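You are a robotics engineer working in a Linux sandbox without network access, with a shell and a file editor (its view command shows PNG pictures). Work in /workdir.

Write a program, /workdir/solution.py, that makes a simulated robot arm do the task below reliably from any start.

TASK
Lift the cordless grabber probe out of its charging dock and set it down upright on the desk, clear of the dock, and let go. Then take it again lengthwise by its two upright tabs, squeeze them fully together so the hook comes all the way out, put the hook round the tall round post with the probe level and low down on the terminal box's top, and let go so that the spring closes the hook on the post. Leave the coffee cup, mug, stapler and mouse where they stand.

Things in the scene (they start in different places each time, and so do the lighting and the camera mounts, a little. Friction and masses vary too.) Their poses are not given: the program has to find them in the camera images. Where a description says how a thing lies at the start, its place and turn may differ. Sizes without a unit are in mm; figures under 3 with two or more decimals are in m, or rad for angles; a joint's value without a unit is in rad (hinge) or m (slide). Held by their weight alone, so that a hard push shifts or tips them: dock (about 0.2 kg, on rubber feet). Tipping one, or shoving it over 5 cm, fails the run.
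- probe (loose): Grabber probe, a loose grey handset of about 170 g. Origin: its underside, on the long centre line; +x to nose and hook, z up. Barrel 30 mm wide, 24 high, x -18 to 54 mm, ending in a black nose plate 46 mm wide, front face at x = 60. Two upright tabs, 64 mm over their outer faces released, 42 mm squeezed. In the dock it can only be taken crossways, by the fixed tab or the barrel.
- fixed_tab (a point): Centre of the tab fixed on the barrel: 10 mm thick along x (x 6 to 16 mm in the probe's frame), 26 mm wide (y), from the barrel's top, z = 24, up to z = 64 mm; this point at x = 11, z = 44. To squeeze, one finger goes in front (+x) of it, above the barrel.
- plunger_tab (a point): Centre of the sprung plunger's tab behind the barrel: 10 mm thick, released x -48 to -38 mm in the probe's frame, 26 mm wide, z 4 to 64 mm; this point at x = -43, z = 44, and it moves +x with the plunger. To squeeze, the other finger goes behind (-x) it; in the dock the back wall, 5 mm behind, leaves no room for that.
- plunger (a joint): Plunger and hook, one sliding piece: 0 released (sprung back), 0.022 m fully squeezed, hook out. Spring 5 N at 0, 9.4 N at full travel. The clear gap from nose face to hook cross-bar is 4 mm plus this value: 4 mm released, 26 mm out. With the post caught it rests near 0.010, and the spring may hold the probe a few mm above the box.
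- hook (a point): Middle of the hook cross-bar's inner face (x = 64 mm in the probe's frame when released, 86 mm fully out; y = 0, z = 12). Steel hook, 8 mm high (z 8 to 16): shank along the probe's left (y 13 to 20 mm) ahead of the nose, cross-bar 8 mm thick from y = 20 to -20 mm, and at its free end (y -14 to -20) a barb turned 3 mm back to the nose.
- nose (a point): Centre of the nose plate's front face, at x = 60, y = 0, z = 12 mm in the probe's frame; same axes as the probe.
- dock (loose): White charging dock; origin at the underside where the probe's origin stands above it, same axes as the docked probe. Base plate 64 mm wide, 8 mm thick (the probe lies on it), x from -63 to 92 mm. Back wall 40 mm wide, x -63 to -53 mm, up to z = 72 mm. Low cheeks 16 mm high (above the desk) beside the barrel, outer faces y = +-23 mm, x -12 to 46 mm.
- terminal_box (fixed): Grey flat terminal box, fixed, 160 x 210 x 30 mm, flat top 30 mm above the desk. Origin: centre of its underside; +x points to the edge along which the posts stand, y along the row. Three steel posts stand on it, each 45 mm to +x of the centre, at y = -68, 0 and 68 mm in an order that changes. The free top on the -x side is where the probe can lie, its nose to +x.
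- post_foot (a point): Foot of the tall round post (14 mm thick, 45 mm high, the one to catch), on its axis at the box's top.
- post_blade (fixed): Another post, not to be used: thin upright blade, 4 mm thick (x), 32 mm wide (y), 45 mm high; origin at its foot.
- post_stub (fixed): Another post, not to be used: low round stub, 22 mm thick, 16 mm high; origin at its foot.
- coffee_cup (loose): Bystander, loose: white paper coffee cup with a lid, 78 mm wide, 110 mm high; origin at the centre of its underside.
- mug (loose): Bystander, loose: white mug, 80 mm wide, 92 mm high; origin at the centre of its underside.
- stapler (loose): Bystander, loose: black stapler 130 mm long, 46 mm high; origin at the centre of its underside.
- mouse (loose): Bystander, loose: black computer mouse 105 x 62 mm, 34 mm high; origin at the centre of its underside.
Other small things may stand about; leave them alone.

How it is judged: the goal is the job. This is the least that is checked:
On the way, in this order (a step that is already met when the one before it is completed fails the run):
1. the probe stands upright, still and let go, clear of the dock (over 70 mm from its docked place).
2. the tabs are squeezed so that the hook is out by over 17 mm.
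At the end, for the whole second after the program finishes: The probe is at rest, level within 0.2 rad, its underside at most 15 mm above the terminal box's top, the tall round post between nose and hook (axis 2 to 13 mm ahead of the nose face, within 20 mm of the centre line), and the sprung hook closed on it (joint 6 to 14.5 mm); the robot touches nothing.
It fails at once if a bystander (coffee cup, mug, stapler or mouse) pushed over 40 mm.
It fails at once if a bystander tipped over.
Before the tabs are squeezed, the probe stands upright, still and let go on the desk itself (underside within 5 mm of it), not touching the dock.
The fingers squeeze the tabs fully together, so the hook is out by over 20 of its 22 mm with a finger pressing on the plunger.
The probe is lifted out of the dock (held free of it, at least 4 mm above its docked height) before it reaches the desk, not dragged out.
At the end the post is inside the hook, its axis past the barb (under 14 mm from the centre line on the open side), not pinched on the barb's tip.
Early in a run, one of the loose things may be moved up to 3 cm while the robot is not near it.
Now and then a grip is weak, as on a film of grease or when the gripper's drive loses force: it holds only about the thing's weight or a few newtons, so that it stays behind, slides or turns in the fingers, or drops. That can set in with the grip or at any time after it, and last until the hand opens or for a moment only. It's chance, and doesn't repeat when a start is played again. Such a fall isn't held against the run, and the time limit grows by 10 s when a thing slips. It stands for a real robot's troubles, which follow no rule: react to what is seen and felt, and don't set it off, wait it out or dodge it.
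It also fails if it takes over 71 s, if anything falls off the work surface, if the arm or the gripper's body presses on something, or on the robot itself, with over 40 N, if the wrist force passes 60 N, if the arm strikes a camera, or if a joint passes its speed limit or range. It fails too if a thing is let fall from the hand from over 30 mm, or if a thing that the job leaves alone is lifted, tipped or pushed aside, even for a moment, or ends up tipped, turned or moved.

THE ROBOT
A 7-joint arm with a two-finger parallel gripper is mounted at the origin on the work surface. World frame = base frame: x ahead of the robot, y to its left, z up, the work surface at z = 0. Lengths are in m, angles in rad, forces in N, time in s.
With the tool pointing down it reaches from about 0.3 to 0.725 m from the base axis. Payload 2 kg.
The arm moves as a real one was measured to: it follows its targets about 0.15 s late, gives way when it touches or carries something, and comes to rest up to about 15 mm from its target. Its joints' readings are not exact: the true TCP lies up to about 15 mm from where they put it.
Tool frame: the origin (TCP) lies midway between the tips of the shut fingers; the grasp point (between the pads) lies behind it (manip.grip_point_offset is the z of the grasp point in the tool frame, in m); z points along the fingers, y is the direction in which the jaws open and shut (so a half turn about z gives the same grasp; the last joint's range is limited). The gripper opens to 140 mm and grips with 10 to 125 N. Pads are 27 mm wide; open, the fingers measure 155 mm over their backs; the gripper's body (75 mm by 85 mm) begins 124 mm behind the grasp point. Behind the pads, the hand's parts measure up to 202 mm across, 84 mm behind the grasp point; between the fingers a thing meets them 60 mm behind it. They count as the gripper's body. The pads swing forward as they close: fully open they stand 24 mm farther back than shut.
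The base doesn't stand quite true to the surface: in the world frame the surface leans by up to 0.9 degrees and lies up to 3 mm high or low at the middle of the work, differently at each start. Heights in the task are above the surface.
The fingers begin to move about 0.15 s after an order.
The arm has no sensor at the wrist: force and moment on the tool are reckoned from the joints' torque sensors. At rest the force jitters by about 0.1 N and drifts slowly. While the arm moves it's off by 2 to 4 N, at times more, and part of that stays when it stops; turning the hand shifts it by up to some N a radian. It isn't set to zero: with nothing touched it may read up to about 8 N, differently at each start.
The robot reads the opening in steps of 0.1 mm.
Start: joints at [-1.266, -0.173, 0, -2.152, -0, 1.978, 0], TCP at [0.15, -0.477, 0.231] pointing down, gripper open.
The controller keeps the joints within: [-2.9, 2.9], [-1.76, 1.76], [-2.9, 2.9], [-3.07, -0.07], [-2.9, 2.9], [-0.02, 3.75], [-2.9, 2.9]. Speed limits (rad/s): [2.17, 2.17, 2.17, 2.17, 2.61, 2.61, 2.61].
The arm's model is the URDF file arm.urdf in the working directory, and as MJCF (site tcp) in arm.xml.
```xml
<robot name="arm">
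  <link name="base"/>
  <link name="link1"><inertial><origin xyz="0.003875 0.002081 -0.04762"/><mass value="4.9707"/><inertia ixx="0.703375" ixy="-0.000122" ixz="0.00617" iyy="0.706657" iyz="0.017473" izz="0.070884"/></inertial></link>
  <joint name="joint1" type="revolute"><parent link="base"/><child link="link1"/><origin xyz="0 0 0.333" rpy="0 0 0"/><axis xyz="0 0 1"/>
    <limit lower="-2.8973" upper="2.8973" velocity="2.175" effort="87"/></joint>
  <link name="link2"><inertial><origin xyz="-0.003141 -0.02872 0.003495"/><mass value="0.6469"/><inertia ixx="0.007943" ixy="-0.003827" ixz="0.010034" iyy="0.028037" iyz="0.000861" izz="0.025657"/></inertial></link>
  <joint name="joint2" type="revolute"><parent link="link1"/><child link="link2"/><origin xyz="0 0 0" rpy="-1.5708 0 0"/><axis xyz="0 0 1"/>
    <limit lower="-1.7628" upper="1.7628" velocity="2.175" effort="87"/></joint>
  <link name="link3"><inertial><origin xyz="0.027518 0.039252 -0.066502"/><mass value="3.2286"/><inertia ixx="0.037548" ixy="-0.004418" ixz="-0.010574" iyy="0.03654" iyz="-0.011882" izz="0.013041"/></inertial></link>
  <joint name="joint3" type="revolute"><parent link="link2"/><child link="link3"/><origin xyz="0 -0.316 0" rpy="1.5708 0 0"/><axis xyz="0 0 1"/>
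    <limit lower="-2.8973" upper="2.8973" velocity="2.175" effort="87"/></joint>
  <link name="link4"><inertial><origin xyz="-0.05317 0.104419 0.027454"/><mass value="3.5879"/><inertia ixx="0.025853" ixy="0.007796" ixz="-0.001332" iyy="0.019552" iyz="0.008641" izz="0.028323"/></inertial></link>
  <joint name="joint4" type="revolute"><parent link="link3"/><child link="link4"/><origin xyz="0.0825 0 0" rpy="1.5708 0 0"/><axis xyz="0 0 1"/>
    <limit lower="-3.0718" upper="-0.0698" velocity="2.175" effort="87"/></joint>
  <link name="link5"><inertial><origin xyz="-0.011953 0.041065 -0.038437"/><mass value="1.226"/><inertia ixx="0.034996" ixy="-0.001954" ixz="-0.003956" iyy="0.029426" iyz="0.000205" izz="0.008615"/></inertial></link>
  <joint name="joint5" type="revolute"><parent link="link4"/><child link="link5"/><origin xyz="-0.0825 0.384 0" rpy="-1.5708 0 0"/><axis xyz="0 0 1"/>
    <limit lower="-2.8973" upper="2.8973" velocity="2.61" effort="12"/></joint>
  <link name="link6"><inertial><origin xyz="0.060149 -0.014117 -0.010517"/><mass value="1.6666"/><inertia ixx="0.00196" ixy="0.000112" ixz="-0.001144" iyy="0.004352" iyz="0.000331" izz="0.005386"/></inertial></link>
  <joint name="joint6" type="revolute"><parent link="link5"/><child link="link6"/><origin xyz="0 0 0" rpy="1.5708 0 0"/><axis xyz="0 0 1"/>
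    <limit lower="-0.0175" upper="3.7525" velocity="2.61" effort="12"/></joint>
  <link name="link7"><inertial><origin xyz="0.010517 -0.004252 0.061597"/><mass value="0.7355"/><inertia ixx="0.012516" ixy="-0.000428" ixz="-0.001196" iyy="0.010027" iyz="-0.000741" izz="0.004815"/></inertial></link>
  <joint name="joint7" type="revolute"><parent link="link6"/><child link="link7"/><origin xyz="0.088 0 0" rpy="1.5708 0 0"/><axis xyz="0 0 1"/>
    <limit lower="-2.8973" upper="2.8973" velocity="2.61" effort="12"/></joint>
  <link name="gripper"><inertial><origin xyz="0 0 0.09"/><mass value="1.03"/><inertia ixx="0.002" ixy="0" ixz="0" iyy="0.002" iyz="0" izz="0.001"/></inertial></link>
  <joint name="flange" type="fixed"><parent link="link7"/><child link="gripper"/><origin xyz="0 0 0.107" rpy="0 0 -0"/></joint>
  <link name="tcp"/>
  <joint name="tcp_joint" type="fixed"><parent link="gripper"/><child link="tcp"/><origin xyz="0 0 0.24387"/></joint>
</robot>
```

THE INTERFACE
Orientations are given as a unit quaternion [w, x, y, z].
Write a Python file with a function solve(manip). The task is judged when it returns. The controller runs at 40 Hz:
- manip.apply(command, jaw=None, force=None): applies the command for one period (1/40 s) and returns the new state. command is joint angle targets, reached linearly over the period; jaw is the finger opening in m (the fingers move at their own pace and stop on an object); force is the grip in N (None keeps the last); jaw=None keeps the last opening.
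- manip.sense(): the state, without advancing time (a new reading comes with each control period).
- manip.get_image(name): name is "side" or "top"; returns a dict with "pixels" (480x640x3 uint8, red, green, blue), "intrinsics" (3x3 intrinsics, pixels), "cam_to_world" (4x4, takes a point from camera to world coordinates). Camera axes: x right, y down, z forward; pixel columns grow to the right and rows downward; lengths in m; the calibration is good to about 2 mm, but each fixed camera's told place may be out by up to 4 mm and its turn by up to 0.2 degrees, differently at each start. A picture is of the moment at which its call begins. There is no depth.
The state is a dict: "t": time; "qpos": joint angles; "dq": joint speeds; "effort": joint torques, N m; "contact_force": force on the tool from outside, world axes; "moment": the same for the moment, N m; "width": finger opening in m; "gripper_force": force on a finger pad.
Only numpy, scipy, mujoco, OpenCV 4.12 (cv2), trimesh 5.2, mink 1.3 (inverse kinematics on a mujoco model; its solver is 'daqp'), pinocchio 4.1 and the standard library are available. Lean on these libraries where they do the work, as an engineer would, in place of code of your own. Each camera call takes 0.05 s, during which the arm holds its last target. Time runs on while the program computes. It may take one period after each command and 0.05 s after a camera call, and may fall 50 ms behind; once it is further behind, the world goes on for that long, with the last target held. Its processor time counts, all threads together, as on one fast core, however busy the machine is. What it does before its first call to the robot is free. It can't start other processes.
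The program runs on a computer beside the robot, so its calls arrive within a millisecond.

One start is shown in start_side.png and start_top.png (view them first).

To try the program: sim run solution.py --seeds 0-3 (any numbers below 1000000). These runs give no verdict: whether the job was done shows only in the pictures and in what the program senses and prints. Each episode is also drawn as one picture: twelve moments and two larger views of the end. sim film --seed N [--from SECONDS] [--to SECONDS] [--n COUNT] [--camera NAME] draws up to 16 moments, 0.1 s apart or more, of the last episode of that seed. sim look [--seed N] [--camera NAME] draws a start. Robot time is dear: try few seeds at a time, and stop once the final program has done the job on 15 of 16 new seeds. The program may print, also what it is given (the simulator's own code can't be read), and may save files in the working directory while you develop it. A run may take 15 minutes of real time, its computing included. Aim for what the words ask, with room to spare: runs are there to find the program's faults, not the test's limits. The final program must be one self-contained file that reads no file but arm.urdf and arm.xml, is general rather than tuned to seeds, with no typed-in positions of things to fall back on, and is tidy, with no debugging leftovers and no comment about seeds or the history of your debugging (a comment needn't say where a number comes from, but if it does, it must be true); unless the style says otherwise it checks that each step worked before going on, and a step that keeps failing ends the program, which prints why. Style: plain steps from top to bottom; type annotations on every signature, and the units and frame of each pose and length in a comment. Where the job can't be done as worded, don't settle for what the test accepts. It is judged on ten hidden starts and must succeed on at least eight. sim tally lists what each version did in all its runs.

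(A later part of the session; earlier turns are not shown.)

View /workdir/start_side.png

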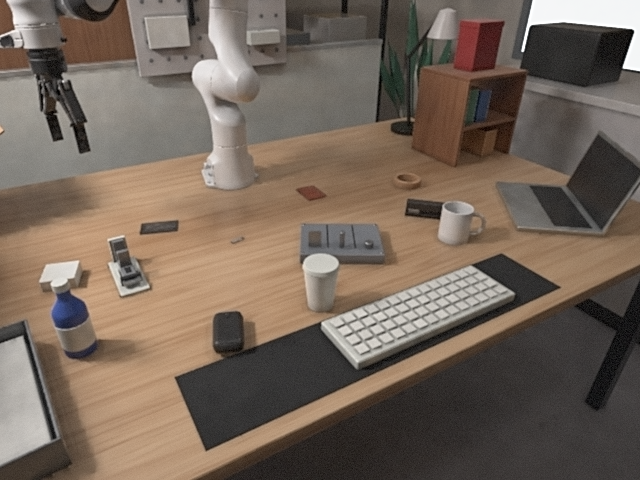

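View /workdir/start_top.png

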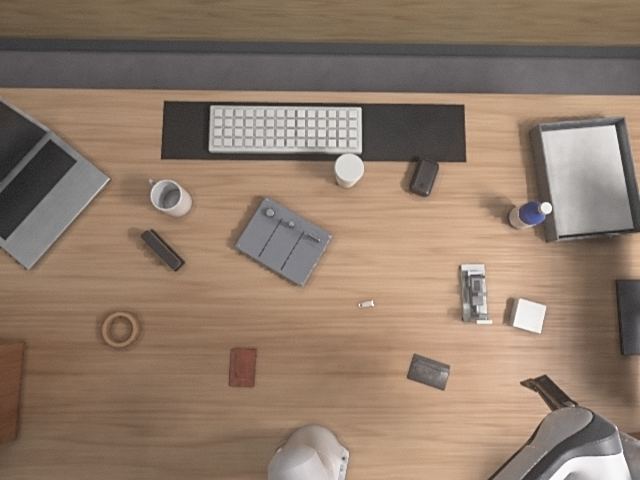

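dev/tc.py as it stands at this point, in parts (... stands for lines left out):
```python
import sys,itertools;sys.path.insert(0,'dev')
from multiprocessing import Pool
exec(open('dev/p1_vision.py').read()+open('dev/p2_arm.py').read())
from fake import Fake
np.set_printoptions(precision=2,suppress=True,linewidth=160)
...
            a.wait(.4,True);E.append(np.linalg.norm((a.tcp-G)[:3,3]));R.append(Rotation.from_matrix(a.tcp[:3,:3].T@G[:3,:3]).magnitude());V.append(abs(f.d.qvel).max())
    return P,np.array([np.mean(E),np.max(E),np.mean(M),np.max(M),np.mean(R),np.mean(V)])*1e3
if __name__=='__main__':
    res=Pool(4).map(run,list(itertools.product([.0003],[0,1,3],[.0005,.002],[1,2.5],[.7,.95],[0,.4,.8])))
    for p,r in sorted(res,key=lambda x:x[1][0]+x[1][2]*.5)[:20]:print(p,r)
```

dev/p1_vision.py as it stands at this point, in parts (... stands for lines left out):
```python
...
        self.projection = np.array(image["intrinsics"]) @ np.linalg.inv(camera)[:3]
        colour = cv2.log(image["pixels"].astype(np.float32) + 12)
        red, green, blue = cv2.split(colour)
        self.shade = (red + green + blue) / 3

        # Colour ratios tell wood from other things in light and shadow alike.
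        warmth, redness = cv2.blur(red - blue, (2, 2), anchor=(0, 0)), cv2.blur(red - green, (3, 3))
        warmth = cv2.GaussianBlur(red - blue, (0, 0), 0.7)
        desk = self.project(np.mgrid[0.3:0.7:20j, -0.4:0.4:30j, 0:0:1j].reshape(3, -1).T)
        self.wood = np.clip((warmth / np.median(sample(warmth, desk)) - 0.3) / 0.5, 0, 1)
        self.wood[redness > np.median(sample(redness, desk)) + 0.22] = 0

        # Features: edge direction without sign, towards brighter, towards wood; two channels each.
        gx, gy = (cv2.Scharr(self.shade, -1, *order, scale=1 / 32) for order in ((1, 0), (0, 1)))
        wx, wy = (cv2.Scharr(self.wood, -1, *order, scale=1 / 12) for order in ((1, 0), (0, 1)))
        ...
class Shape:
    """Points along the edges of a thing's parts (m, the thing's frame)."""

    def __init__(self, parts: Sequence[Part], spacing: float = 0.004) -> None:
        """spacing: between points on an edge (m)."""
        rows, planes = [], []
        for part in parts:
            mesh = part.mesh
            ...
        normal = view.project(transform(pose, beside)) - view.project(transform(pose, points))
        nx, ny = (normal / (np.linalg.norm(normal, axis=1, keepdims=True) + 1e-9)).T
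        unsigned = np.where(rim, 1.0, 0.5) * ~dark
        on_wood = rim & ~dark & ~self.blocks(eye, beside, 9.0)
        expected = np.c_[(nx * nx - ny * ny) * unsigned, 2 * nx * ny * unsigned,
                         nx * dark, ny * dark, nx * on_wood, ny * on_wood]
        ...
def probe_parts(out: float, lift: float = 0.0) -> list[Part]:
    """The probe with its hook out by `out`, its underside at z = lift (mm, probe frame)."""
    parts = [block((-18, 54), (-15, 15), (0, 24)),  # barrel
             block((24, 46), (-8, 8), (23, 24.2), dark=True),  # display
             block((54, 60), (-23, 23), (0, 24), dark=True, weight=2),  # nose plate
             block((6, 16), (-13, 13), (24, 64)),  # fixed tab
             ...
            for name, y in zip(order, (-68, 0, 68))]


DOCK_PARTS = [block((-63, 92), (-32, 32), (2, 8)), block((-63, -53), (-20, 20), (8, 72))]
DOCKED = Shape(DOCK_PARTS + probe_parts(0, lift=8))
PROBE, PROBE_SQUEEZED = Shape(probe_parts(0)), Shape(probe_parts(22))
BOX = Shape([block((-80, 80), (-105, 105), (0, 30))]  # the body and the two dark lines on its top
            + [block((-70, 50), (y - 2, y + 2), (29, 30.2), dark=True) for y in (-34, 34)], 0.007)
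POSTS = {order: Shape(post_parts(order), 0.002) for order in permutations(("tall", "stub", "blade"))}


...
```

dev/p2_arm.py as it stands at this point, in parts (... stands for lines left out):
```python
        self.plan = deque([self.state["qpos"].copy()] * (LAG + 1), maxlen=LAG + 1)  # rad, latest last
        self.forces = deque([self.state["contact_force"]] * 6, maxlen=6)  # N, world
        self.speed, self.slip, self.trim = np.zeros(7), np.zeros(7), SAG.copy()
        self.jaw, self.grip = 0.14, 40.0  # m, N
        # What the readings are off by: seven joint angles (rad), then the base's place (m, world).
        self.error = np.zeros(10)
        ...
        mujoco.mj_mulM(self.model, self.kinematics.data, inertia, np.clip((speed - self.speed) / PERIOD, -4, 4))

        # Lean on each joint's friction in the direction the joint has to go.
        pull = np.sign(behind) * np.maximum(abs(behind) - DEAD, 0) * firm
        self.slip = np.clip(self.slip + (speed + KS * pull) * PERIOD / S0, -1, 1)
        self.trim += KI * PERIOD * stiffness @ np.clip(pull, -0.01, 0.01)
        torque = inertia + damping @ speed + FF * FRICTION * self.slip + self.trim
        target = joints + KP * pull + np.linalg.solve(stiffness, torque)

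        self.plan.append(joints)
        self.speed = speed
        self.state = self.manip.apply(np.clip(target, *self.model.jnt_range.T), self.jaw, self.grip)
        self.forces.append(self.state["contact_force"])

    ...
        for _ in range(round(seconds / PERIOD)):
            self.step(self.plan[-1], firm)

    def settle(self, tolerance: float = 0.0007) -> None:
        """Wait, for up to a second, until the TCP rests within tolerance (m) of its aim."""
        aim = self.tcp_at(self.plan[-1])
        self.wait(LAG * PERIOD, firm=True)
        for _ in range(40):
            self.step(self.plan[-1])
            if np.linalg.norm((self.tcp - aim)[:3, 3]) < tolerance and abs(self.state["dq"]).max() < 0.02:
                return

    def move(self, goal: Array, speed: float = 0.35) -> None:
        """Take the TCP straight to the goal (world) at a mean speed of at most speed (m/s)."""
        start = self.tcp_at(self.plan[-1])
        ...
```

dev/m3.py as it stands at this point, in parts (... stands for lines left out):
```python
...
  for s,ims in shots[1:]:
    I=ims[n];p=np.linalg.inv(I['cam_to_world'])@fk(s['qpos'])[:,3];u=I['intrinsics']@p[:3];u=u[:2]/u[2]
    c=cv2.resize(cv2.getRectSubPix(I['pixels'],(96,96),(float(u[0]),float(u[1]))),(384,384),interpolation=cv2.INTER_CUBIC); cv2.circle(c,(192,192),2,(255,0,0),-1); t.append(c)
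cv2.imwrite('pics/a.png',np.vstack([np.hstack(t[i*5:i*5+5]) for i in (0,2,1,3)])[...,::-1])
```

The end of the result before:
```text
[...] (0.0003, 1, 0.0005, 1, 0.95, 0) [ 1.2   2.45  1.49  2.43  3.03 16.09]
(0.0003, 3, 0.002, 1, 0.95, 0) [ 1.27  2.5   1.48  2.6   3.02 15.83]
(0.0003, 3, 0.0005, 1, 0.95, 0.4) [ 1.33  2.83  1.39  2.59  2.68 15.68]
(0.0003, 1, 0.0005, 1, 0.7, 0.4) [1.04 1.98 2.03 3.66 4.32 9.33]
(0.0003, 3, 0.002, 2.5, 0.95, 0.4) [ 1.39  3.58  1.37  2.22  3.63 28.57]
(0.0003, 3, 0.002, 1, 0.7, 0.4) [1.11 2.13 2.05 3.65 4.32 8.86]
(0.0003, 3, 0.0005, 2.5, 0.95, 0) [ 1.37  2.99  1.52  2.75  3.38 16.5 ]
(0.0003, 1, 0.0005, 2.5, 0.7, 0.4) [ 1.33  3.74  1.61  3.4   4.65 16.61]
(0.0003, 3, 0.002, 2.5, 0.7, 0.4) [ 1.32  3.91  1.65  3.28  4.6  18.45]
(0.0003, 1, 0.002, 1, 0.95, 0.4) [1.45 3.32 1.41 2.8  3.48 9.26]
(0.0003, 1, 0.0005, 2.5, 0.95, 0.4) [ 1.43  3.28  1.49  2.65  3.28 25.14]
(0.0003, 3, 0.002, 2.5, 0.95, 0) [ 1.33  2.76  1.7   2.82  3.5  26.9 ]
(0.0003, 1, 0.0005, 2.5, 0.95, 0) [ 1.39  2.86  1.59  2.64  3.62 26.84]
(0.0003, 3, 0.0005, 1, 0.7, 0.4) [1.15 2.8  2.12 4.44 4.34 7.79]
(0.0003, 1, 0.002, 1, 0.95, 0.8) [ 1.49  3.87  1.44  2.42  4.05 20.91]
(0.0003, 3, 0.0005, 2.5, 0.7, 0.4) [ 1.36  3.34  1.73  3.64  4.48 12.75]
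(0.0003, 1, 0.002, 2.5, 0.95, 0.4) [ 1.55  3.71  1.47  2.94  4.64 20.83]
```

```bash
cd /workdir; sed -i 's/\[.0003\],\[0,1,3\],\[.0005,.002\],\[1,2.5\],\[.7,.95\],\[0,.4,.8\]/[.0003,.001],[2,5,10],[.0003,.001],[.3,.7,1.2],[.75,.9],[.2,.5]/' dev/tc.py; sed -i 's/range(4):/range(6):/' dev/tc.py; OMP_NUM_THREADS=1 python3 dev/tc.py
```

```text
(0.0003, 10, 0.0003, 0.3, 0.9, 0.2) [0.93 1.86 1.54 2.96 2.69 8.95]
(0.0003, 10, 0.0003, 0.7, 0.9, 0.2) [ 0.97  2.05  1.48  2.87  2.81 10.18]
(0.0003, 5, 0.0003, 0.3, 0.9, 0.2) [0.97 2.28 1.5  2.95 2.76 7.33]
(0.0003, 10, 0.0003, 1.2, 0.9, 0.2) [ 1.02  2.2   1.41  2.92  2.91 11.98]
(0.0003, 2, 0.0003, 0.3, 0.9, 0.2) [1.01 2.   1.45 2.99 2.86 6.15]
(0.0003, 2, 0.0003, 0.7, 0.9, 0.2) [1.05 2.12 1.39 2.72 2.97 7.41]
(0.0003, 5, 0.0003, 0.7, 0.9, 0.2) [1.05 2.43 1.43 2.93 2.87 8.52]
(0.001, 2, 0.0003, 0.3, 0.9, 0.2) [1.03 2.   1.47 3.08 2.95 6.08]
(0.0003, 5, 0.001, 0.3, 0.9, 0.2) [1.04 1.86 1.47 2.91 2.87 6.78]
(0.0003, 2, 0.001, 0.3, 0.9, 0.5) [ 1.08  2.48  1.4   2.85  2.96 12.85]
(0.0003, 5, 0.0003, 1.2, 0.9, 0.2) [ 1.11  2.74  1.36  2.87  2.94 10.35]
(0.0003, 5, 0.001, 0.7, 0.9, 0.2) [1.08 2.07 1.41 2.61 3.05 8.16]
(0.0003, 5, 0.0003, 0.3, 0.9, 0.5) [ 1.04  2.96  1.52  3.36  2.6  16.  ]
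(0.001, 10, 0.0003, 0.3, 0.9, 0.2) [1.03 2.48 1.55 3.08 2.83 7.29]
(0.0003, 2, 0.0003, 1.2, 0.9, 0.2) [1.12 2.36 1.36 2.68 3.06 9.28]
(0.0003, 10, 0.001, 0.3, 0.9, 0.2) [1.04 2.28 1.53 3.06 2.81 7.39]
(0.001, 5, 0.0003, 0.3, 0.9, 0.2) [1.06 2.29 1.51 3.07 2.9  5.63]
(0.0003, 2, 0.001, 1.2, 0.9, 0.2) [ 1.13  2.17  1.38  2.4   3.3  14.95]
(0.0003, 2, 0.001, 0.7, 0.9, 0.2) [ 1.11  2.17  1.42  2.38  3.11 11.86]
(0.001, 5, 0.001, 0.3, 0.9, 0.2) [1.08 2.16 1.48 3.02 2.98 6.61]
```

```bash
cd /workdir; python3 - <<'E'
s=open('dev/p1_vision.py').read()
s=s.replace('''        warmth, redness = cv2.blur(red - blue, (2, 2), anchor=(0, 0)), cv2.blur(red - green, (3, 3))
        warmth = cv2.GaussianBlur(red - blue, (0, 0), 0.7)
''','''        warmth, redness = cv2.GaussianBlur(red - blue, (0, 0), 0.7), cv2.blur(red - green, (3, 3))
''').replace("self.shade","shade").replace("block((24, 46), (-8, 8)","block((23, 47), (-7, 7)")
s=s.replace('''spacing: float = 0.004) -> None:
        """spacing: between points on an edge (m)."""
''','''spacing: float = 0.004, on_wood: bool = True) -> None:
        """spacing: between points on an edge (m); on_wood: whether wood may be seen round the thing."""
        self.on_wood = on_wood
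''').replace("on_wood = rim & ~dark & ~self.blocks(eye, beside, 9.0)","on_wood = self.on_wood & rim & ~dark & ~self.blocks(eye, beside, 9.0)")
s=s.replace("POSTS = {order: Shape(post_parts(order), 0.002) for order in permutations((\"tall\", \"stub\", \"blade\"))}",
"POSTS = {order: Shape(post_parts(order), 0.002, on_wood=False) for order in permutations((\"tall\", \"stub\", \"blade\"))}")
s=s.replace('''DOCKED = Shape(DOCK_PARTS + probe_parts(0, lift=8))
PROBE, PROBE_SQUEEZED = Shape(probe_parts(0)), Shape(probe_parts(22))
''','''DOCK, DOCKED, PROBE = Shape(DOCK_PARTS), Shape(DOCK_PARTS + probe_parts(0, lift=8)), Shape(probe_parts(0))
''').replace('''DOCK_PARTS = [''','''def pad_parts(width: float, weight: float = 1.0) -> list[Part]:
    """The ends of the two fingers at an opening of width (mm, tool frame)."""
    tip = 100 * (np.sqrt(1 - (width / 200 - 0.049) ** 2) - 0.9988)  # the pads swing back as they open
    return [block((-13.5, 13.5), sorted((side * width / 2, side * (width / 2 + 7.5))), z, dark=True, weight=counts)
            for side in (-1, 1) for z, counts in (((tip - 40, tip), weight), ((tip - 90, tip - 39), 0))]


DOCK_PARTS = [''')
open('dev/p1_vision.py','w').write(s)

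s=open('dev/p2_arm.py').read()
s=s[:s.index("    def move(self")]
s=s.replace("abs(behind) - DEAD","abs(behind) - 0.0003").replace("KS * pull) * PERIOD / S0","5 * pull) * PERIOD / 0.0003").replace("KI * PERIOD","0.7 * PERIOD").replace("FF * FRICTION","0.85 * FRICTION").replace("KP * pull","0.25 * pull")
s=s.replace("self.jaw, self.grip = 0.14, 40.0  # m, N","self.jaw = 0.14  # m, ordered opening\n        self.held = 0.0  # m, opening at which the probe was gripped; 0 with an empty hand").replace("self.jaw, self.grip)","self.jaw, GRIP_FORCE)")
s=s.replace("\n\n\nclass Arm","\nGRIP_FORCE = 50.0  # N\n\n\nclass Arm")
s=s.replace("tolerance: float = 0.0007","tolerance: float = 0.001").replace("for up to a second","for up to 0.7 s").replace("for _ in range(40):\n            self.step(self.plan[-1])","for _ in range(25):\n            self.step(self.plan[-1])")
s+='''    @property
    def holding(self) -> bool:
        """Whether the probe is still between the fingers."""
        return self.held > 0 and self.state["width"] > self.held - 0.004

    def move(self, goal: Array, speed: float = 0.4) -> None:
        """Take the TCP straight to the goal (world) at a mean speed of at most speed (m/s)."""
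        start = self.tcp_at(self.plan[-1])
        turn = Rotation.from_matrix(goal[:3, :3] @ start[:3, :3].T).as_rotvec()
        change = np.r_[(goal - start)[:3, 3], turn]
        distance, angle = np.linalg.norm(change[:3]), np.linalg.norm(turn)
        seconds = max(0.3, distance / speed, 2.3 * distance ** 0.5, angle / 1.0, angle ** 0.5)
        u = np.linspace(0, 1, int(seconds / PERIOD) + 1)[1:]
        force, pad_force = self.force, self.state["gripper_force"]
        for pose in nudged(start, np.outer(u ** 3 * (10 - 15 * u + 6 * u * u), change)):
            joints = self.joints_for(pose, self.plan[-1])
            if abs(joints - self.plan[-1]).max() > 2.0 * PERIOD:
                raise StepFailed("the arm cannot follow the path")
            self.step(joints)
            if self.held and not self.holding:
                raise StepFailed("the probe slipped out of the fingers")
            fingers_hit = not self.held and self.state["gripper_force"] > pad_force + 3
            if fingers_hit or np.linalg.norm(self.force - force) > 16:
                self.give_way()
                raise StepFailed("the hand ran into something")

    def give_way(self) -> None:
        """Stop pressing: aim for where the arm is."""
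        self.plan.extend([self.state["qpos"].copy()] * (LAG + 1))
        self.speed, self.slip = np.zeros(7), np.zeros(7)

    def touch(self, direction: Array, travel: float, speed: float = 0.025) -> bool:
        """Creep along the direction (world) at speed (m/s); whether something was met within travel (m)."""
        start, force, trim = self.tcp_at(self.plan[-1]), self.force, self.trim.copy()
        trail = deque(maxlen=7)  # m along the direction, over the last periods
        for gone in np.arange(0, travel, speed * PERIOD):
            self.step(self.joints_for(shifted(start, gone * direction), self.plan[-1]))
            trail.append(direction @ (self.tcp - start)[:3, 3])
            stalled = gone > 12 * speed * PERIOD and trail[-1] - trail[0] < 1.5 * speed * PERIOD
            resisted = direction @ (force - self.force)
            felt = not self.held and self.state["gripper_force"] > 0.5
            if felt or resisted > 9 or (stalled and (resisted > 3 or gone - trail[-1] > 0.008)):
                self.give_way()
                self.trim = trim
                return True
        return False

    def set_jaw(self, width: float, speed: float) -> None:
        """Move the fingers to the opening (m) at speed (m/s), the arm giving way meanwhile."""
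        start = self.state["width"]
        for self.jaw in np.linspace(start, width, int(abs(width - start) / speed / PERIOD) + 2):
            self.wait(PERIOD)
        self.wait(0.25)

    def grip(self, width: float) -> None:
        """Close the fingers gently on something that should stop them at width (m)."""
        self.set_jaw(width - 0.004, 0.06)
        self.jaw = 0.0
        self.wait(0.25)
        found, force = self.state["width"], self.state["gripper_force"]
        if not -0.003 < found - width < 0.0015 + 0.005 * (width < 0.03) or force < GRIP_FORCE / 3:
            raise StepFailed(f"the fingers stopped at {found * 1000:.1f} mm with {force:.0f} N")
        self.held = found

    def release(self) -> None:
        """Open the fingers gently until they are clear of the probe."""
        self.held = 0.0
        self.set_jaw(0.076 if self.state["width"] > 0.036 else 0.05, 0.05)
'''
open('dev/p2_arm.py','w').write(s)
E
cat > dev/p3_task.py <<'E'


# ---------------------------------------------------------------- finding things

UP = np.array([0.0, 0.0, 1.0])
TOOL_DOWN = np.diag([1.0, -1.0, -1.0, 1.0])
LOOKOUT = np.array([0.23, -0.24, 0.23])  # m, world: TCP place from which the arm hides nothing


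@dataclass
class Scene:
    """What the cameras showed when the arm was last out of the way. Poses are in the world frame."""
    top: View
    side: View
    top_shift: Array  # m, world: makes the top camera agree with the side camera
    dock: Array
    box: Array
    probe: Array
    lane: float  # m, y of the tall round post in the box frame

    @property
    def post(self) -> Array:
        """Foot of the tall round post, with the box's axes (world)."""
        return self.box @ pose_at(0.045, self.lane, 0.03)

    @property
    def desk_height(self) -> float:
        """Mean z of the desk (m, world)."""
        return (self.dock[2, 3] + self.box[2, 3]) / 2


def photograph(arm: Arm, camera: str, shift: Array = np.zeros(3), frames: int = 1) -> View:
    """The mean of some pictures from a camera whose told place is off by shift (m, world)."""
    images = [arm.manip.get_image(camera) for _ in range(frames)]
    return View({**images[0], "pixels": np.mean([image["pixels"] for image in images], axis=0)}, shift)


def find_scene(arm: Arm) -> Scene:
    """Find the dock, the box and the tall round post."""
    top, side = photograph(arm, "top", frames=2), photograph(arm, "side", frames=3)
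    (dock, dock_match), (box, box_match) = find_dock(top), find_box(top)
    if min(dock_match, box_match) < 0.3:
        raise StepFailed("the dock or the terminal box is not to be seen")
    (dock, dock_shift), (box, box_shift) = triangulate(DOCKED, dock, top, side), triangulate(BOX, box, top, side)
    shift = (dock_shift + box_shift) / 2
    top = photograph(arm, "top", shift, frames=2)
    order = max(POSTS, key=lambda names: sum(fit(POSTS[names], box, [view], SLIDE, 0.0005)[1] for view in (top, side)))
    return Scene(top, side, shift, dock, box, dock @ pose_at(z=0.008), 0.068 * (order.index("tall") - 1))


def find_probe(scene: Scene, guess: Array) -> Array:
    """Pose of the probe (world), which was let go or lost at about the guess (world)."""
    views = [scene.top, scene.side]
    found = [fit(PROBE, pose, views, UPRIGHT, 0.002) for pose in (levelled(guess), scene.dock @ pose_at(z=0.008))]
    pose, score = max(found, key=lambda pair: pair[1])
    dbg('find_probe', [f[1] for f in found], (pose-guess)[:3,3]*1e3)
    if score < 0.42:
        on_box = np.all(abs(transform(np.linalg.inv(scene.box), guess[:3, 3])[:2]) < [0.09, 0.115])
        floor = scene.box[2, 3] + 0.03 if on_box else scene.desk_height
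        starts = []
        for roll, rise in ((0.0, 0.0), (1.6, 0.017), (-1.6, 0.017)):
            lying = nudged(pose_at(z=rise), np.array([[0, 0, 0, roll, 0, 0]]))[0]
            starts += [scan(PROBE, pose_at(*guess[:2, 3], floor, yaw_of(guess) + turn) @ lying, scene.top, SLIDE, 0.06)
                       for turn in np.arange(-0.9, 0.91, 0.15)]
        starts = sorted(starts, key=lambda pair: -pair[1])[:4]
        found += [fit(PROBE, start, views, ANY_WAY, 0.005) for start, _ in starts]
        pose, score = max(found, key=lambda pair: pair[1])
        dbg('wide', [f[1] for f in found], (pose-guess)[:3,3]*1e3, tilt_of(pose))
    if score < 0.2:
        raise StepFailed("the probe is not to be seen")
    return pose


def look_again(arm: Arm, scene: Scene, next_grip: Array) -> None:
    """Take the arm out of the way, already turned for the next grip (probe frame), and update the scene."""
    lookout = levelled(scene.probe) @ best_turn(next_grip, scene.probe, scene.box)
    lookout[:3, 3] = LOOKOUT
    arm.move(shifted(arm.tcp, UP * max(0.17 - arm.tcp[2, 3], 0)))
    arm.move(lookout)
    arm.wait(0.1)
    scene.top, scene.side = photograph(arm, "top", scene.top_shift), photograph(arm, "side")
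    start, _ = scan(DOCK, scene.dock, scene.top, SLIDE, 0.045)
    scene.dock, _ = fit(DOCK, start, [scene.top, scene.side], ON_PLANE, 0.003)
    scene.probe = find_probe(scene, scene.probe)


def across_sight(view: View, point: Array) -> Array:
    """Two ways of shifting a pose that are square to the line of sight to the point (m, world)."""
    return np.c_[np.linalg.svd([point - view.eye])[2][1:], np.zeros((2, 3))]


def sight_fingers(arm: Arm, side: View, reach: float) -> None:
    """Correct the arm's readings by where the side view shows its fingertips, within reach (m)."""
    pads, tcp = Shape(pad_parts(arm.state["width"] * 1000), 0.002), arm.tcp
    ways = across_sight(side, tcp[:3, 3])
    seen, score = fit(pads, scan(pads, tcp, side, ways, reach)[0], [side], ways, 0.0015)
    dbg('fingers', score, ways[:, :3] @ (seen - tcp)[:3, 3]*1e3); show(side, pads, seen)
    if score < 0.25:
        raise StepFailed("the fingers are not to be seen")
    arm.correct(ways[:, :3], ways[:, :3] @ (seen - tcp)[:3, 3], 0.001)


def check_unmoved(shape: Shape, pose: Array, side: View) -> None:
    """Fail if the side view shows the thing away from its pose (world)."""
    _, here = fit(shape, pose, [side], SLIDE, 0.0005)
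    best, there = fit(shape, scan(shape, pose, side, SLIDE, 0.039)[0], [side], ON_PLANE, 0.003)
    dbg('unmoved', here, there, (best - pose)[:3, 3]*1e3); show(side, shape, pose)
    if there > 1.15 * here and np.linalg.norm((best - pose)[:3, 3]) > 0.004:
        raise StepFailed("the probe has been moved")


def sight_held_probe(arm: Arm, grip: Array, out: float) -> None:
    """Fail unless the probe, hook out by `out` (mm), still hangs at the grip (probe frame)."""
    side = photograph(arm, "side", frames=2)
    pads = pad_parts(arm.state["width"] * 1000)
    for part in pads:
        part.mesh.apply_transform(grip)
    whole = Shape(probe_parts(out) + pads)
    for part in pads:
        part.weight = 0
    probe, pose = Shape(probe_parts(out) + pads), arm.tcp @ np.linalg.inv(grip)

    ways = across_sight(side, pose[:3, 3])
    seen, score = fit(whole, scan(whole, pose, side, ways, 0.006)[0], [side], ways, 0.0015)
    _, in_place = fit(probe, seen, [side], ways, 0.001)
    tool = arm.tcp[:3, :3].T
    slides = np.array([np.r_[tool[0], 0, 0, 0], np.r_[tool[2], 0, 0, 0]])
    turns = nudged(seen, np.outer([0, -0.3, 0.3], np.r_[0, 0, 0, tool[1]]))
    start, _ = max((scan(probe, turned, side, slides, 0.036) for turned in turns), key=lambda pair: pair[1])
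    slid, elsewhere = fit(probe, start, [side], np.vstack([slides, np.r_[0, 0, 0, 30 * tool[1]]]), 0.003)
    slip = np.linalg.norm(transform(slid, probe.points) - transform(seen, probe.points), axis=1).max()
    dbg('held', score, in_place, elsewhere, slip*1e3, ways[:, :3] @ (seen - pose)[:3, 3]*1e3); show(side, whole, seen)
    if slip > 0.007 and elsewhere > 1.2 * in_place:
        raise StepFailed(f"the probe slid {slip * 1000:.0f} mm in the fingers")
    arm.correct(ways[:, :3], ways[:, :3] @ (seen - pose)[:3, 3], 0.001)


# ---------------------------------------------------------------- choosing places and routes

RIM = np.array([(x, side * y) for side in (-1, 1) for x, y in  # the probe from above (m, probe frame)
                ((-48, 0), (-48, 13), (-18, 15), (8, 20), (32, 20), (57, 23), (94, 20))]) / 1000


def distance_to(mask: Array) -> Array:
    """Map over DESK of the distance (m) to the nearest cell set in the mask."""
    return cv2.distanceTransform(np.uint8(~mask), cv2.DIST_L2, 5) * CELL


def distance_to_block(pose: Array, x: Sequence[float], y: Sequence[float]) -> Array:
    """Map over DESK of the distance (m) to a rectangle with the given bounds (m, the pose's frame)."""
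    local = (DESK - pose[:2, 3]) @ pose[:2, :2]
    return np.linalg.norm(local - np.clip(local, [x[0], y[0]], [x[1], y[1]]), axis=2).astype(np.float32)


def room_map(scene: Scene, height: float, ignored: Sequence[tuple[Shape, Array]]) -> Array:
    """Map over DESK of the distance (m) to things at that height (m above the desk), bar those ignored."""
    cells = np.dstack([DESK, np.full(DESK.shape[:2], scene.desk_height + height)])
    things = 1 - scene.top.wood
    for shape, pose in ignored:
        hull = cv2.convexHull(scene.top.project(transform(pose, shape.points)).round().astype(np.int32))
        cv2.fillConvexPoly(things, hull, 0)
        cv2.polylines(things, [hull], True, 0, 6)
    taken = sample(things, scene.top.project(cells)) > 0.6
    if height:
        taken &= clutter(scene.side, scene.desk_height + height) > 0.4
    return distance_to(taken)


def room_at(room: Array, places: Array, points: Array) -> Array:
    """Least room (m) over the probe's points (m, probe frame) at each place (x, y, yaw in the world)."""
    flat = places.reshape(-1, 3).astype(np.float32)
    corners = (flat[:, :1] + 1j * flat[:, 1:2]) + np.exp(1j * flat[:, 2:]) * (points[:, 0] + 1j * points[:, 1])
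    cells = np.dstack([corners.imag - DESK[0, 0, 1], corners.real - DESK[0, 0, 0]]) / CELL
    return sample(room, cells).min(1).reshape(places.shape[:-1])


def reachable_places(yaw: float, step: int) -> Array:
    """Places (x, y, yaw in the world) at every step-th map cell in easy reach and in plain view."""
    cells = DESK[::step, ::step].reshape(-1, 2)
    cells = cells[(cells[:, 0] > 0.34) & (np.linalg.norm(cells, axis=1) < 0.66)]
    return np.c_[cells, np.full(len(cells), yaw)]


def choose_spot(scene: Scene) -> Array:
    """A pose (world) for the probe on bare desk, on the way to the post, with room for the hand."""
    places, probe = reachable_places(yaw_of(scene.box), 2), [(PROBE, scene.probe)]
    bare = room_at(room_map(scene, 0, probe), places, RIM)
    tall = room_at(room_map(scene, 0.09, probe), places, np.zeros((1, 2)))
    in_view = room_at(distance_to(clutter(scene.side, scene.desk_height + 0.01) > 0.6), places, RIM)
    from_dock, to_box = (np.linalg.norm(places[:, :2] - pose[:2, 3], axis=1)
                         for pose in (scene.dock, scene.post @ pose_at(x=-0.12)))
    cost = (from_dock + to_box + 10 * np.maximum(0.05 - bare, 0) + 10 * np.maximum(0.13 - tall, 0)
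            + 10 * np.maximum(0.012 - in_view, 0))
    cost[(bare < 0.025) | (tall < 0.09) | (from_dock < 0.11)] = np.inf
    if np.isinf(cost.min()):
        raise StepFailed("there is no free place on the desk")
    x, y, yaw = places[cost.argmin()]
    return pose_at(x, y, scene.desk_height, yaw)


def choose_route(scene: Scene, start: Array, goal: Array, over: Sequence[tuple[Shape, Array]]) -> list[Array]:
    """Poses (world) that take the probe from start to goal, round things, but over those listed."""
    low = np.minimum.reduce([room_map(scene, 0.02, [(PROBE, scene.probe), *over]),
                             distance_to_block(scene.dock, (-0.063, -0.053), (-0.02, 0.02)),
                             distance_to_block(scene.box, (0.036, 0.054), (-0.084, 0.084))])
    tall = room_map(scene, 0.1, [(PROBE, scene.probe), *over])
    first = np.r_[start[:2, 3], yaw_of(start)]
    last = np.r_[goal[:2, 3], first[2] + wrapped(yaw_of(goal) - first[2])]
    vias = np.vstack([(first + last) / 2, reachable_places(0, 7)])
    legs = np.array([np.linalg.norm(vias[:, :2] - end[:2], axis=1) for end in (first, last)]) + 1e-6
    vias[:, 2] = first[2] + (last[2] - first[2]) * legs[0] / legs.sum(0)
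    paths = np.stack([np.linspace(first, vias, 24), np.linspace(vias, last, 24)])
    room = room_at(low, paths, RIM)
    crowding = (np.maximum(1 - room / 0.04, 0) ** 2
                + np.maximum(1 - room_at(tall, paths, np.zeros((1, 2))) / 0.11, 0) ** 2)
    cost = (legs * (1 + 8 * crowding.mean(1))).sum(0)
    cost[0] -= 0.05  # going straight saves a stop
    cost[room.min((0, 1)) < 0.7 * min(room[0, 0, 0], room[1, -1, 0], 0.015)] = np.inf
    if np.isinf(cost.min()):
        raise StepFailed("there is no free way for the probe")
    x, y, yaw = vias[cost.argmin()]
    return [goal] if cost.argmin() == 0 else [pose_at(x, y, goal[2, 3], yaw), goal]


# ---------------------------------------------------------------- handling the probe

# Grips: poses of the TCP in the probe frame.
CROSSWAYS = pose_at(x=0.011, z=0.031) @ TOOL_DOWN  # on the fixed tab's narrow sides
LENGTHWISE = pose_at(x=-0.016, z=0.031, yaw=np.pi / 2) @ TOOL_DOWN  # midway between the released tabs
SQUEEZE = pose_at(x=0.011)  # how far the grip travels in the probe frame as the tabs close


def best_turn(grip: Array, *probes: Array) -> Array:
    """The grip or its half turn, whichever keeps the last joint nearer its middle at the poses (world)."""
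    def twist(candidate: Array) -> float:
        return max(abs(wrapped(np.arctan2(pose[1, 3], pose[0, 3]) - yaw_of(pose @ candidate))) for pose in probes)
    return min((grip, grip @ pose_at(yaw=np.pi)), key=twist)


def hover(arm: Arm, scene: Scene, tcp: Array, jaw: float) -> None:
    """Come down from above to the TCP pose (world), check the probe's place and sight the fingers."""
    arm.jaw = jaw
    arm.move(shifted(tcp, UP * (0.21 - tcp[2, 3])))
    arm.move(tcp)
    arm.settle(0.002)
    side = photograph(arm, "side")
    check_unmoved(*((DOCKED, scene.dock) if is_docked(scene) else (PROBE, scene.probe)), side)
    arm.doubt[7:, 7:] += np.eye(3) * 0.001 ** 2
    sight_fingers(arm, side, 0.024)


def feel_for(arm: Arm, direction: Array, tcp: Array, slack: float, what: str) -> None:
    """Touch something that should stop the TCP at the pose (world) within slack (m); correct the readings."""
    met = arm.touch(direction, direction @ (tcp - arm.tcp)[:3, 3] + slack + 0.006)
    offset = direction @ (tcp - arm.tcp)[:3, 3]
    dbg('feel', what, met, offset*1e3)
    if not met or abs(offset) > slack:
        raise StepFailed(f"{what} was not felt where it should be")
    arm.correct(direction[None], np.array([offset]), 0.0005)


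def is_docked(scene: Scene) -> bool:
    """Whether the probe lies in the dock."""
    return bool(np.linalg.norm(transform(np.linalg.inv(scene.dock), scene.probe[:3, 3]) - 0.008 * UP) < 0.005)


def put_down(arm: Arm, scene: Scene, grip: Array) -> None:
    """Lower the probe, held at the grip (probe frame), until it is borne, and let go."""
    if arm.holding:
        height = (arm.tcp @ np.linalg.inv(grip))[2, 3] - scene.desk_height
        arm.touch(-UP, height + 0.02, 0.03)
    if arm.held:
        scene.probe = arm.tcp @ np.linalg.inv(grip)
    if arm.state["gripper_force"] > 0 or arm.held:
        arm.release()


def take_crossways(arm: Arm, scene: Scene, grip: Array) -> None:
    """Grip the probe by the sides of its fixed tab; grip is in the probe frame."""
    on_tab = scene.probe @ pose_at(z=0.033) @ grip  # shut fingertips on the tab's top
    hover(arm, scene, shifted(on_tab, 0.04 * UP), jaw=0.0)

    # One camera cannot tell how far away the fingers are; touching the tab's top settles it.
    arm.move(shifted(on_tab, 0.016 * UP))
    feel_for(arm, -UP, on_tab, 0.016, "the fixed tab")
    arm.move(shifted(on_tab, 0.012 * UP))
    arm.jaw = 0.06
    arm.wait(0.4, firm=True)
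    arm.move(scene.probe @ grip, 0.08)
    arm.settle()
    arm.grip(0.026)


def move_to_desk(arm: Arm, scene: Scene) -> None:
    """Lift the probe from where it lies and set it down on a free place on the desk."""
    spot = choose_spot(scene)
    grip = best_turn(CROSSWAYS, scene.probe, spot)
    lifted = levelled(scene.probe) @ pose_at(x=0.01, z=0.026)  # clear of the dock's cheeks and back wall
    route = choose_route(scene, lifted, pose_at(*spot[:2, 3], lifted[2, 3], yaw_of(spot)), [(DOCK, scene.dock)])
    dbg('route', [r[:3,3]*1e3 for r in route])
    try:
        take_crossways(arm, scene, grip)
        arm.move(lifted @ grip, 0.05)
        arm.settle(0.003)
        sight_held_probe(arm, grip, 0)
        for pose in route:
            arm.move(pose @ grip, 0.2)
        arm.settle(0.003)
    finally:
        put_down(arm, scene, grip)


def stands_clear(scene: Scene) -> bool:
    """Whether the probe stands upright on the desk, well away from the dock."""
    place = np.r_[scene.probe[:2, 3], yaw_of(scene.probe)]
    return bool(tilt_of(scene.probe) < 0.12 and abs(scene.probe[2, 3] - scene.desk_height) < 0.012
                and np.linalg.norm((scene.probe - scene.dock)[:3, 3]) > 0.08
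                and room_at(distance_to_block(scene.dock, (-0.063, 0.092), (-0.032, 0.032)), place, RIM) > 0.008)


def check_hook_out(arm: Arm) -> None:
    """Fail if the spring has pushed the fingers apart."""
    if arm.state["width"] > 0.044:
        raise StepFailed("the grip gave way and the hook closed")


def hook_on_post(arm: Arm, scene: Scene) -> None:
    """Take the probe by both tabs, squeeze the hook out, lower it round the post and let go."""
    probe = levelled(scene.probe)
    open_grip = best_turn(LENGTHWISE, probe, scene.post)
    grip, forward = SQUEEZE @ open_grip, scene.post[:3, 0]

    def at_post(x: float, z: float) -> Array:
        """TCP pose (world) with the post at x in the probe frame and the probe z above the box (m)."""
        return scene.post @ pose_at(-x, 0.001, z) @ grip

    # Values of x: the post in the middle of the open hook, against the cross-bar's front, and short of it.
    inside, against, short, far = 0.073, 0.101, 0.107, 0.124
    # Values of z: the hook level with the post's upper half, and clear of its top.
    beside, above = 0.02, 0.052

    lifted = probe @ np.linalg.inv(SQUEEZE)
    lifted[2, 3] = scene.post[2, 3] + (above if probe[2, 3] > scene.post[2, 3] - 0.012 else beside)
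    approach = at_post(far, lifted[2, 3] - scene.post[2, 3]) @ np.linalg.inv(grip)
    route = choose_route(scene, lifted, approach, [(BOX, scene.box)])
    dbg('route', [r[:3,3]*1e3 for r in route])
    try:
        hover(arm, scene, probe @ pose_at(z=0.06) @ open_grip, jaw=0.086)
        arm.move(probe @ open_grip, 0.08)
        arm.settle()
        arm.grip(0.042)
        arm.move(lifted @ grip, 0.08)
        arm.settle(0.003)
        sight_held_probe(arm, grip, 22)
        for pose in route:
            arm.move(pose @ grip, 0.2)
    except StepFailed:
        put_down(arm, scene, grip)
        raise

    try:
        # Learn the post's place by touch: its side with the cross-bar, the box's top with the barrel.
        arm.move(at_post(far - 0.008, beside))
        arm.settle(0.002)
        check_hook_out(arm)
        arm.doubt[7:, 7:] += np.eye(3) * 0.003 ** 2
        feel_for(arm, forward, at_post(against, beside), 0.012, "the post")
        arm.move(at_post(short, 0.012))
        feel_for(arm, -UP, at_post(short, 0), 0.01, "the box's top")

        arm.move(at_post(short, above), 0.08)
        arm.move(at_post(inside, above), 0.08)
        arm.settle()
        check_hook_out(arm)
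        sight_held_probe(arm, grip, 22)
        arm.move(at_post(inside, above - 0.007))
        arm.settle()
        feel_for(arm, -UP, at_post(inside, 0), 0.008, "the box's top beside the post")
    except StepFailed:
        # Leave the probe on the box's free top, from where it can be taken again.
        if arm.holding:
            arm.move(shifted(arm.tcp, UP * (at_post(0, above) - arm.tcp)[2, 3]), 0.08)
            arm.move(at_post(short, above), 0.08)
        put_down(arm, scene, grip)
        raise
    scene.probe = arm.tcp @ np.linalg.inv(grip) @ pose_at(x=0.006)
    arm.release()


def is_hooked(scene: Scene) -> bool:
    """Whether the probe lies level on the box with the post in its hook."""
    x, y, z = transform(np.linalg.inv(scene.probe), scene.post[:3, 3])
    dbg('hooked', x*1e3, y*1e3, z*1e3, tilt_of(scene.probe))
    return bool(tilt_of(scene.probe) < 0.2 and 0.061 < x < 0.074 and abs(y) < 0.011 and abs(z) < 0.012)


# ---------------------------------------------------------------- the job

ARM_MODEL = mujoco.MjModel.from_xml_path("arm.xml")
TRIES = 4


def attempt(step: Callable[[Arm, Scene], None], arm: Arm, scene: Scene) -> None:
    """Run a step, then look at what came of it, whether it failed on the way or not."""
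    try:
        step(arm, scene)
    except StepFailed as failure:
        print(f"{arm.state['t']:.1f} s, {step.__name__}: {failure}")
    look_again(arm, scene, LENGTHWISE)


def solve(manip: Any) -> None:
    """Do the job, or print why it could not be done."""
    arm = Arm(manip, ARM_MODEL)
    try:
        scene = find_scene(arm)
        sight_fingers(arm, scene.side, 0.024)

        for _ in range(TRIES):
            attempt(move_to_desk, arm, scene)
            if stands_clear(scene):
                break
        else:
            raise StepFailed("the probe could not be set down on the desk")

        for _ in range(TRIES):
            attempt(hook_on_post if tilt_of(scene.probe) < 0.15 else move_to_desk, arm, scene)
            if is_hooked(scene):
                break
        else:
            raise StepFailed("the probe could not be hooked on the post")
        print(f"{arm.state['t']:.1f} s: the probe is hooked on the post")
    except StepFailed as failure:
        print(f"{arm.state['t']:.1f} s, giving up: {failure}")
E
cat > dev/p4_dev.py <<'E'

import pickle
np.set_printoptions(precision=2,suppress=True,linewidth=160)
NOW=[0];SHOW=[]
def dbg(*a):
    f=lambda x: round(float(x),2) if isinstance(x,(float,np.floating)) else [f(y) for y in x] if isinstance(x,(list,np.ndarray)) else x
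    print(f'[{NOW[0]:.1f}]',*map(f,a))
def show(view,shape,pose):
    SHOW.append((NOW[0],LAST['side'],view.project(transform(pose,shape.outline(pose,view)[0]))))
LAST={}
class Rec:
    def __init__(s,m): s.m=m;s.log=[];s.ims=[]
    def sense(s): return s.m.sense()
    def apply(s,c,j,f):
        if INJECT: j,f=INJECT(NOW[0],j,f)
        r=s.m.apply(c,j,f);NOW[0]=r['t'];s.log.append((c,j,r,ARM[0].tcp_at(ARM[0].plan[0])[:3,3],ARM[0].tcp_at(r['qpos'])[:3,3]));return r
    def get_image(s,n):
        r=s.m.get_image(n);s.ims.append((NOW[0],n,r));LAST[n]=r['pixels'];return r
INJECT=None;ARM=[]
_init=Arm.__init__
def init(s,*a): _init(s,*a);ARM.append(s)
Arm.__init__=init
_solve=solve
def solve(manip):
    r=Rec(manip)
    try: _solve(r)
    finally:
        k='%05d'%(int(abs(r.ims[0][2]['cam_to_world'][0,3])*1e7)%100000);print('rec',k,ARM[0].error*1e3)
        pickle.dump((r.log,r.ims,SHOW),open(f'/workdir/data/run{k}.pkl','wb'))
E
cat > dev/build.sh <<'E'
cd /workdir; cat dev/p1_vision.py dev/p2_arm.py dev/p3_task.py dev/p4_dev.py > dev/full.py
cat dev/p1_vision.py dev/p2_arm.py dev/p3_task.py | grep -v '^ *dbg(' > solution.py
E
sh dev/build.sh
cat > dev/tp.py <<'E'
import sys,glob,time;sys.path.insert(0,'dev')
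from full import *
import full
class M:
    def __init__(s,f): s.s,s.ims=pickle.load(open(f,'rb'));s.k=0
    def sense(s): return s.s
    def get_image(s,n): s.k+=1;LAST[n]=s.ims[0][n]['pixels'];return s.ims[s.k%len(s.ims)][n]
T=[]
for f in sys.argv[1:]:
    m=M(f);a=Arm(m,ARM_MODEL);t0=time.process_time();sc=find_scene(a);sight_fingers(a,sc.side,.024);t1=time.process_time()
    r=sorted([(sum(fit(POSTS[o],sc.box,[v],SLIDE,.0005)[1] for v in (sc.top,sc.side)),o.index('tall')) for o in POSTS])[::-1]
    t2=time.process_time();spot=choose_spot(sc);l=sc.probe@pose_at(.01);r1=choose_route(sc,l,spot,[(DOCK,sc.dock)]);t3=time.process_time()
    r2=choose_route(sc,spot,sc.post@pose_at(-.124),[(BOX,sc.box)])
    print(f,f'{t1-t0:.2f} {t3-t2:.2f}',sc.lane,round(r[0][0],2),round([x for x in r if x[1]!=r[0][1]][0][0],2))
    im=LAST['top'].copy()
    for R,c in (([l]+r1,(255,0,0)),([spot]+r2,(0,0,255))):
        cv2.polylines(im,[sc.top.project(np.array([p[:3,3] for p in R])).astype(np.int32)],False,c)
        for p in R: cv2.polylines(im,[cv2.convexHull(sc.top.project(transform(p,np.c_[RIM,0*RIM[:,0]])).astype(np.int32))],True,c)
    T.append(im[130:410,150:590])
while len(T)%4:T.append(T[0]*0)
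cv2.imwrite('pics/a.png',np.vstack([np.hstack(T[i:i+4]) for i in range(0,len(T),4)])[...,::-1])
E
python3 dev/tp.py data/start{0..11}.pkl
```

View /workdir/pics/a.png

```text
[0.0] fingers 0.54 [4.45, -3.79]
Traceback (most recent call last):
  File "/workdir/dev/tp.py", line 12, in <module>
    t2=time.process_time();spot=choose_spot(sc);l=sc.probe@pose_at(.01);r1=choose_route(sc,l,spot,[(DOCK,sc.dock)]);t3=time.process_time()
                                                                           ~~~~~~~~~~~~^^^^^^^^^^^^^^^^^^^^^^^^^^^^
  File "/workdir/dev/full.py", line 724, in choose_route
    raise StepFailed("there is no free way for the probe")
full.StepFailed: there is no free way for the probe
```

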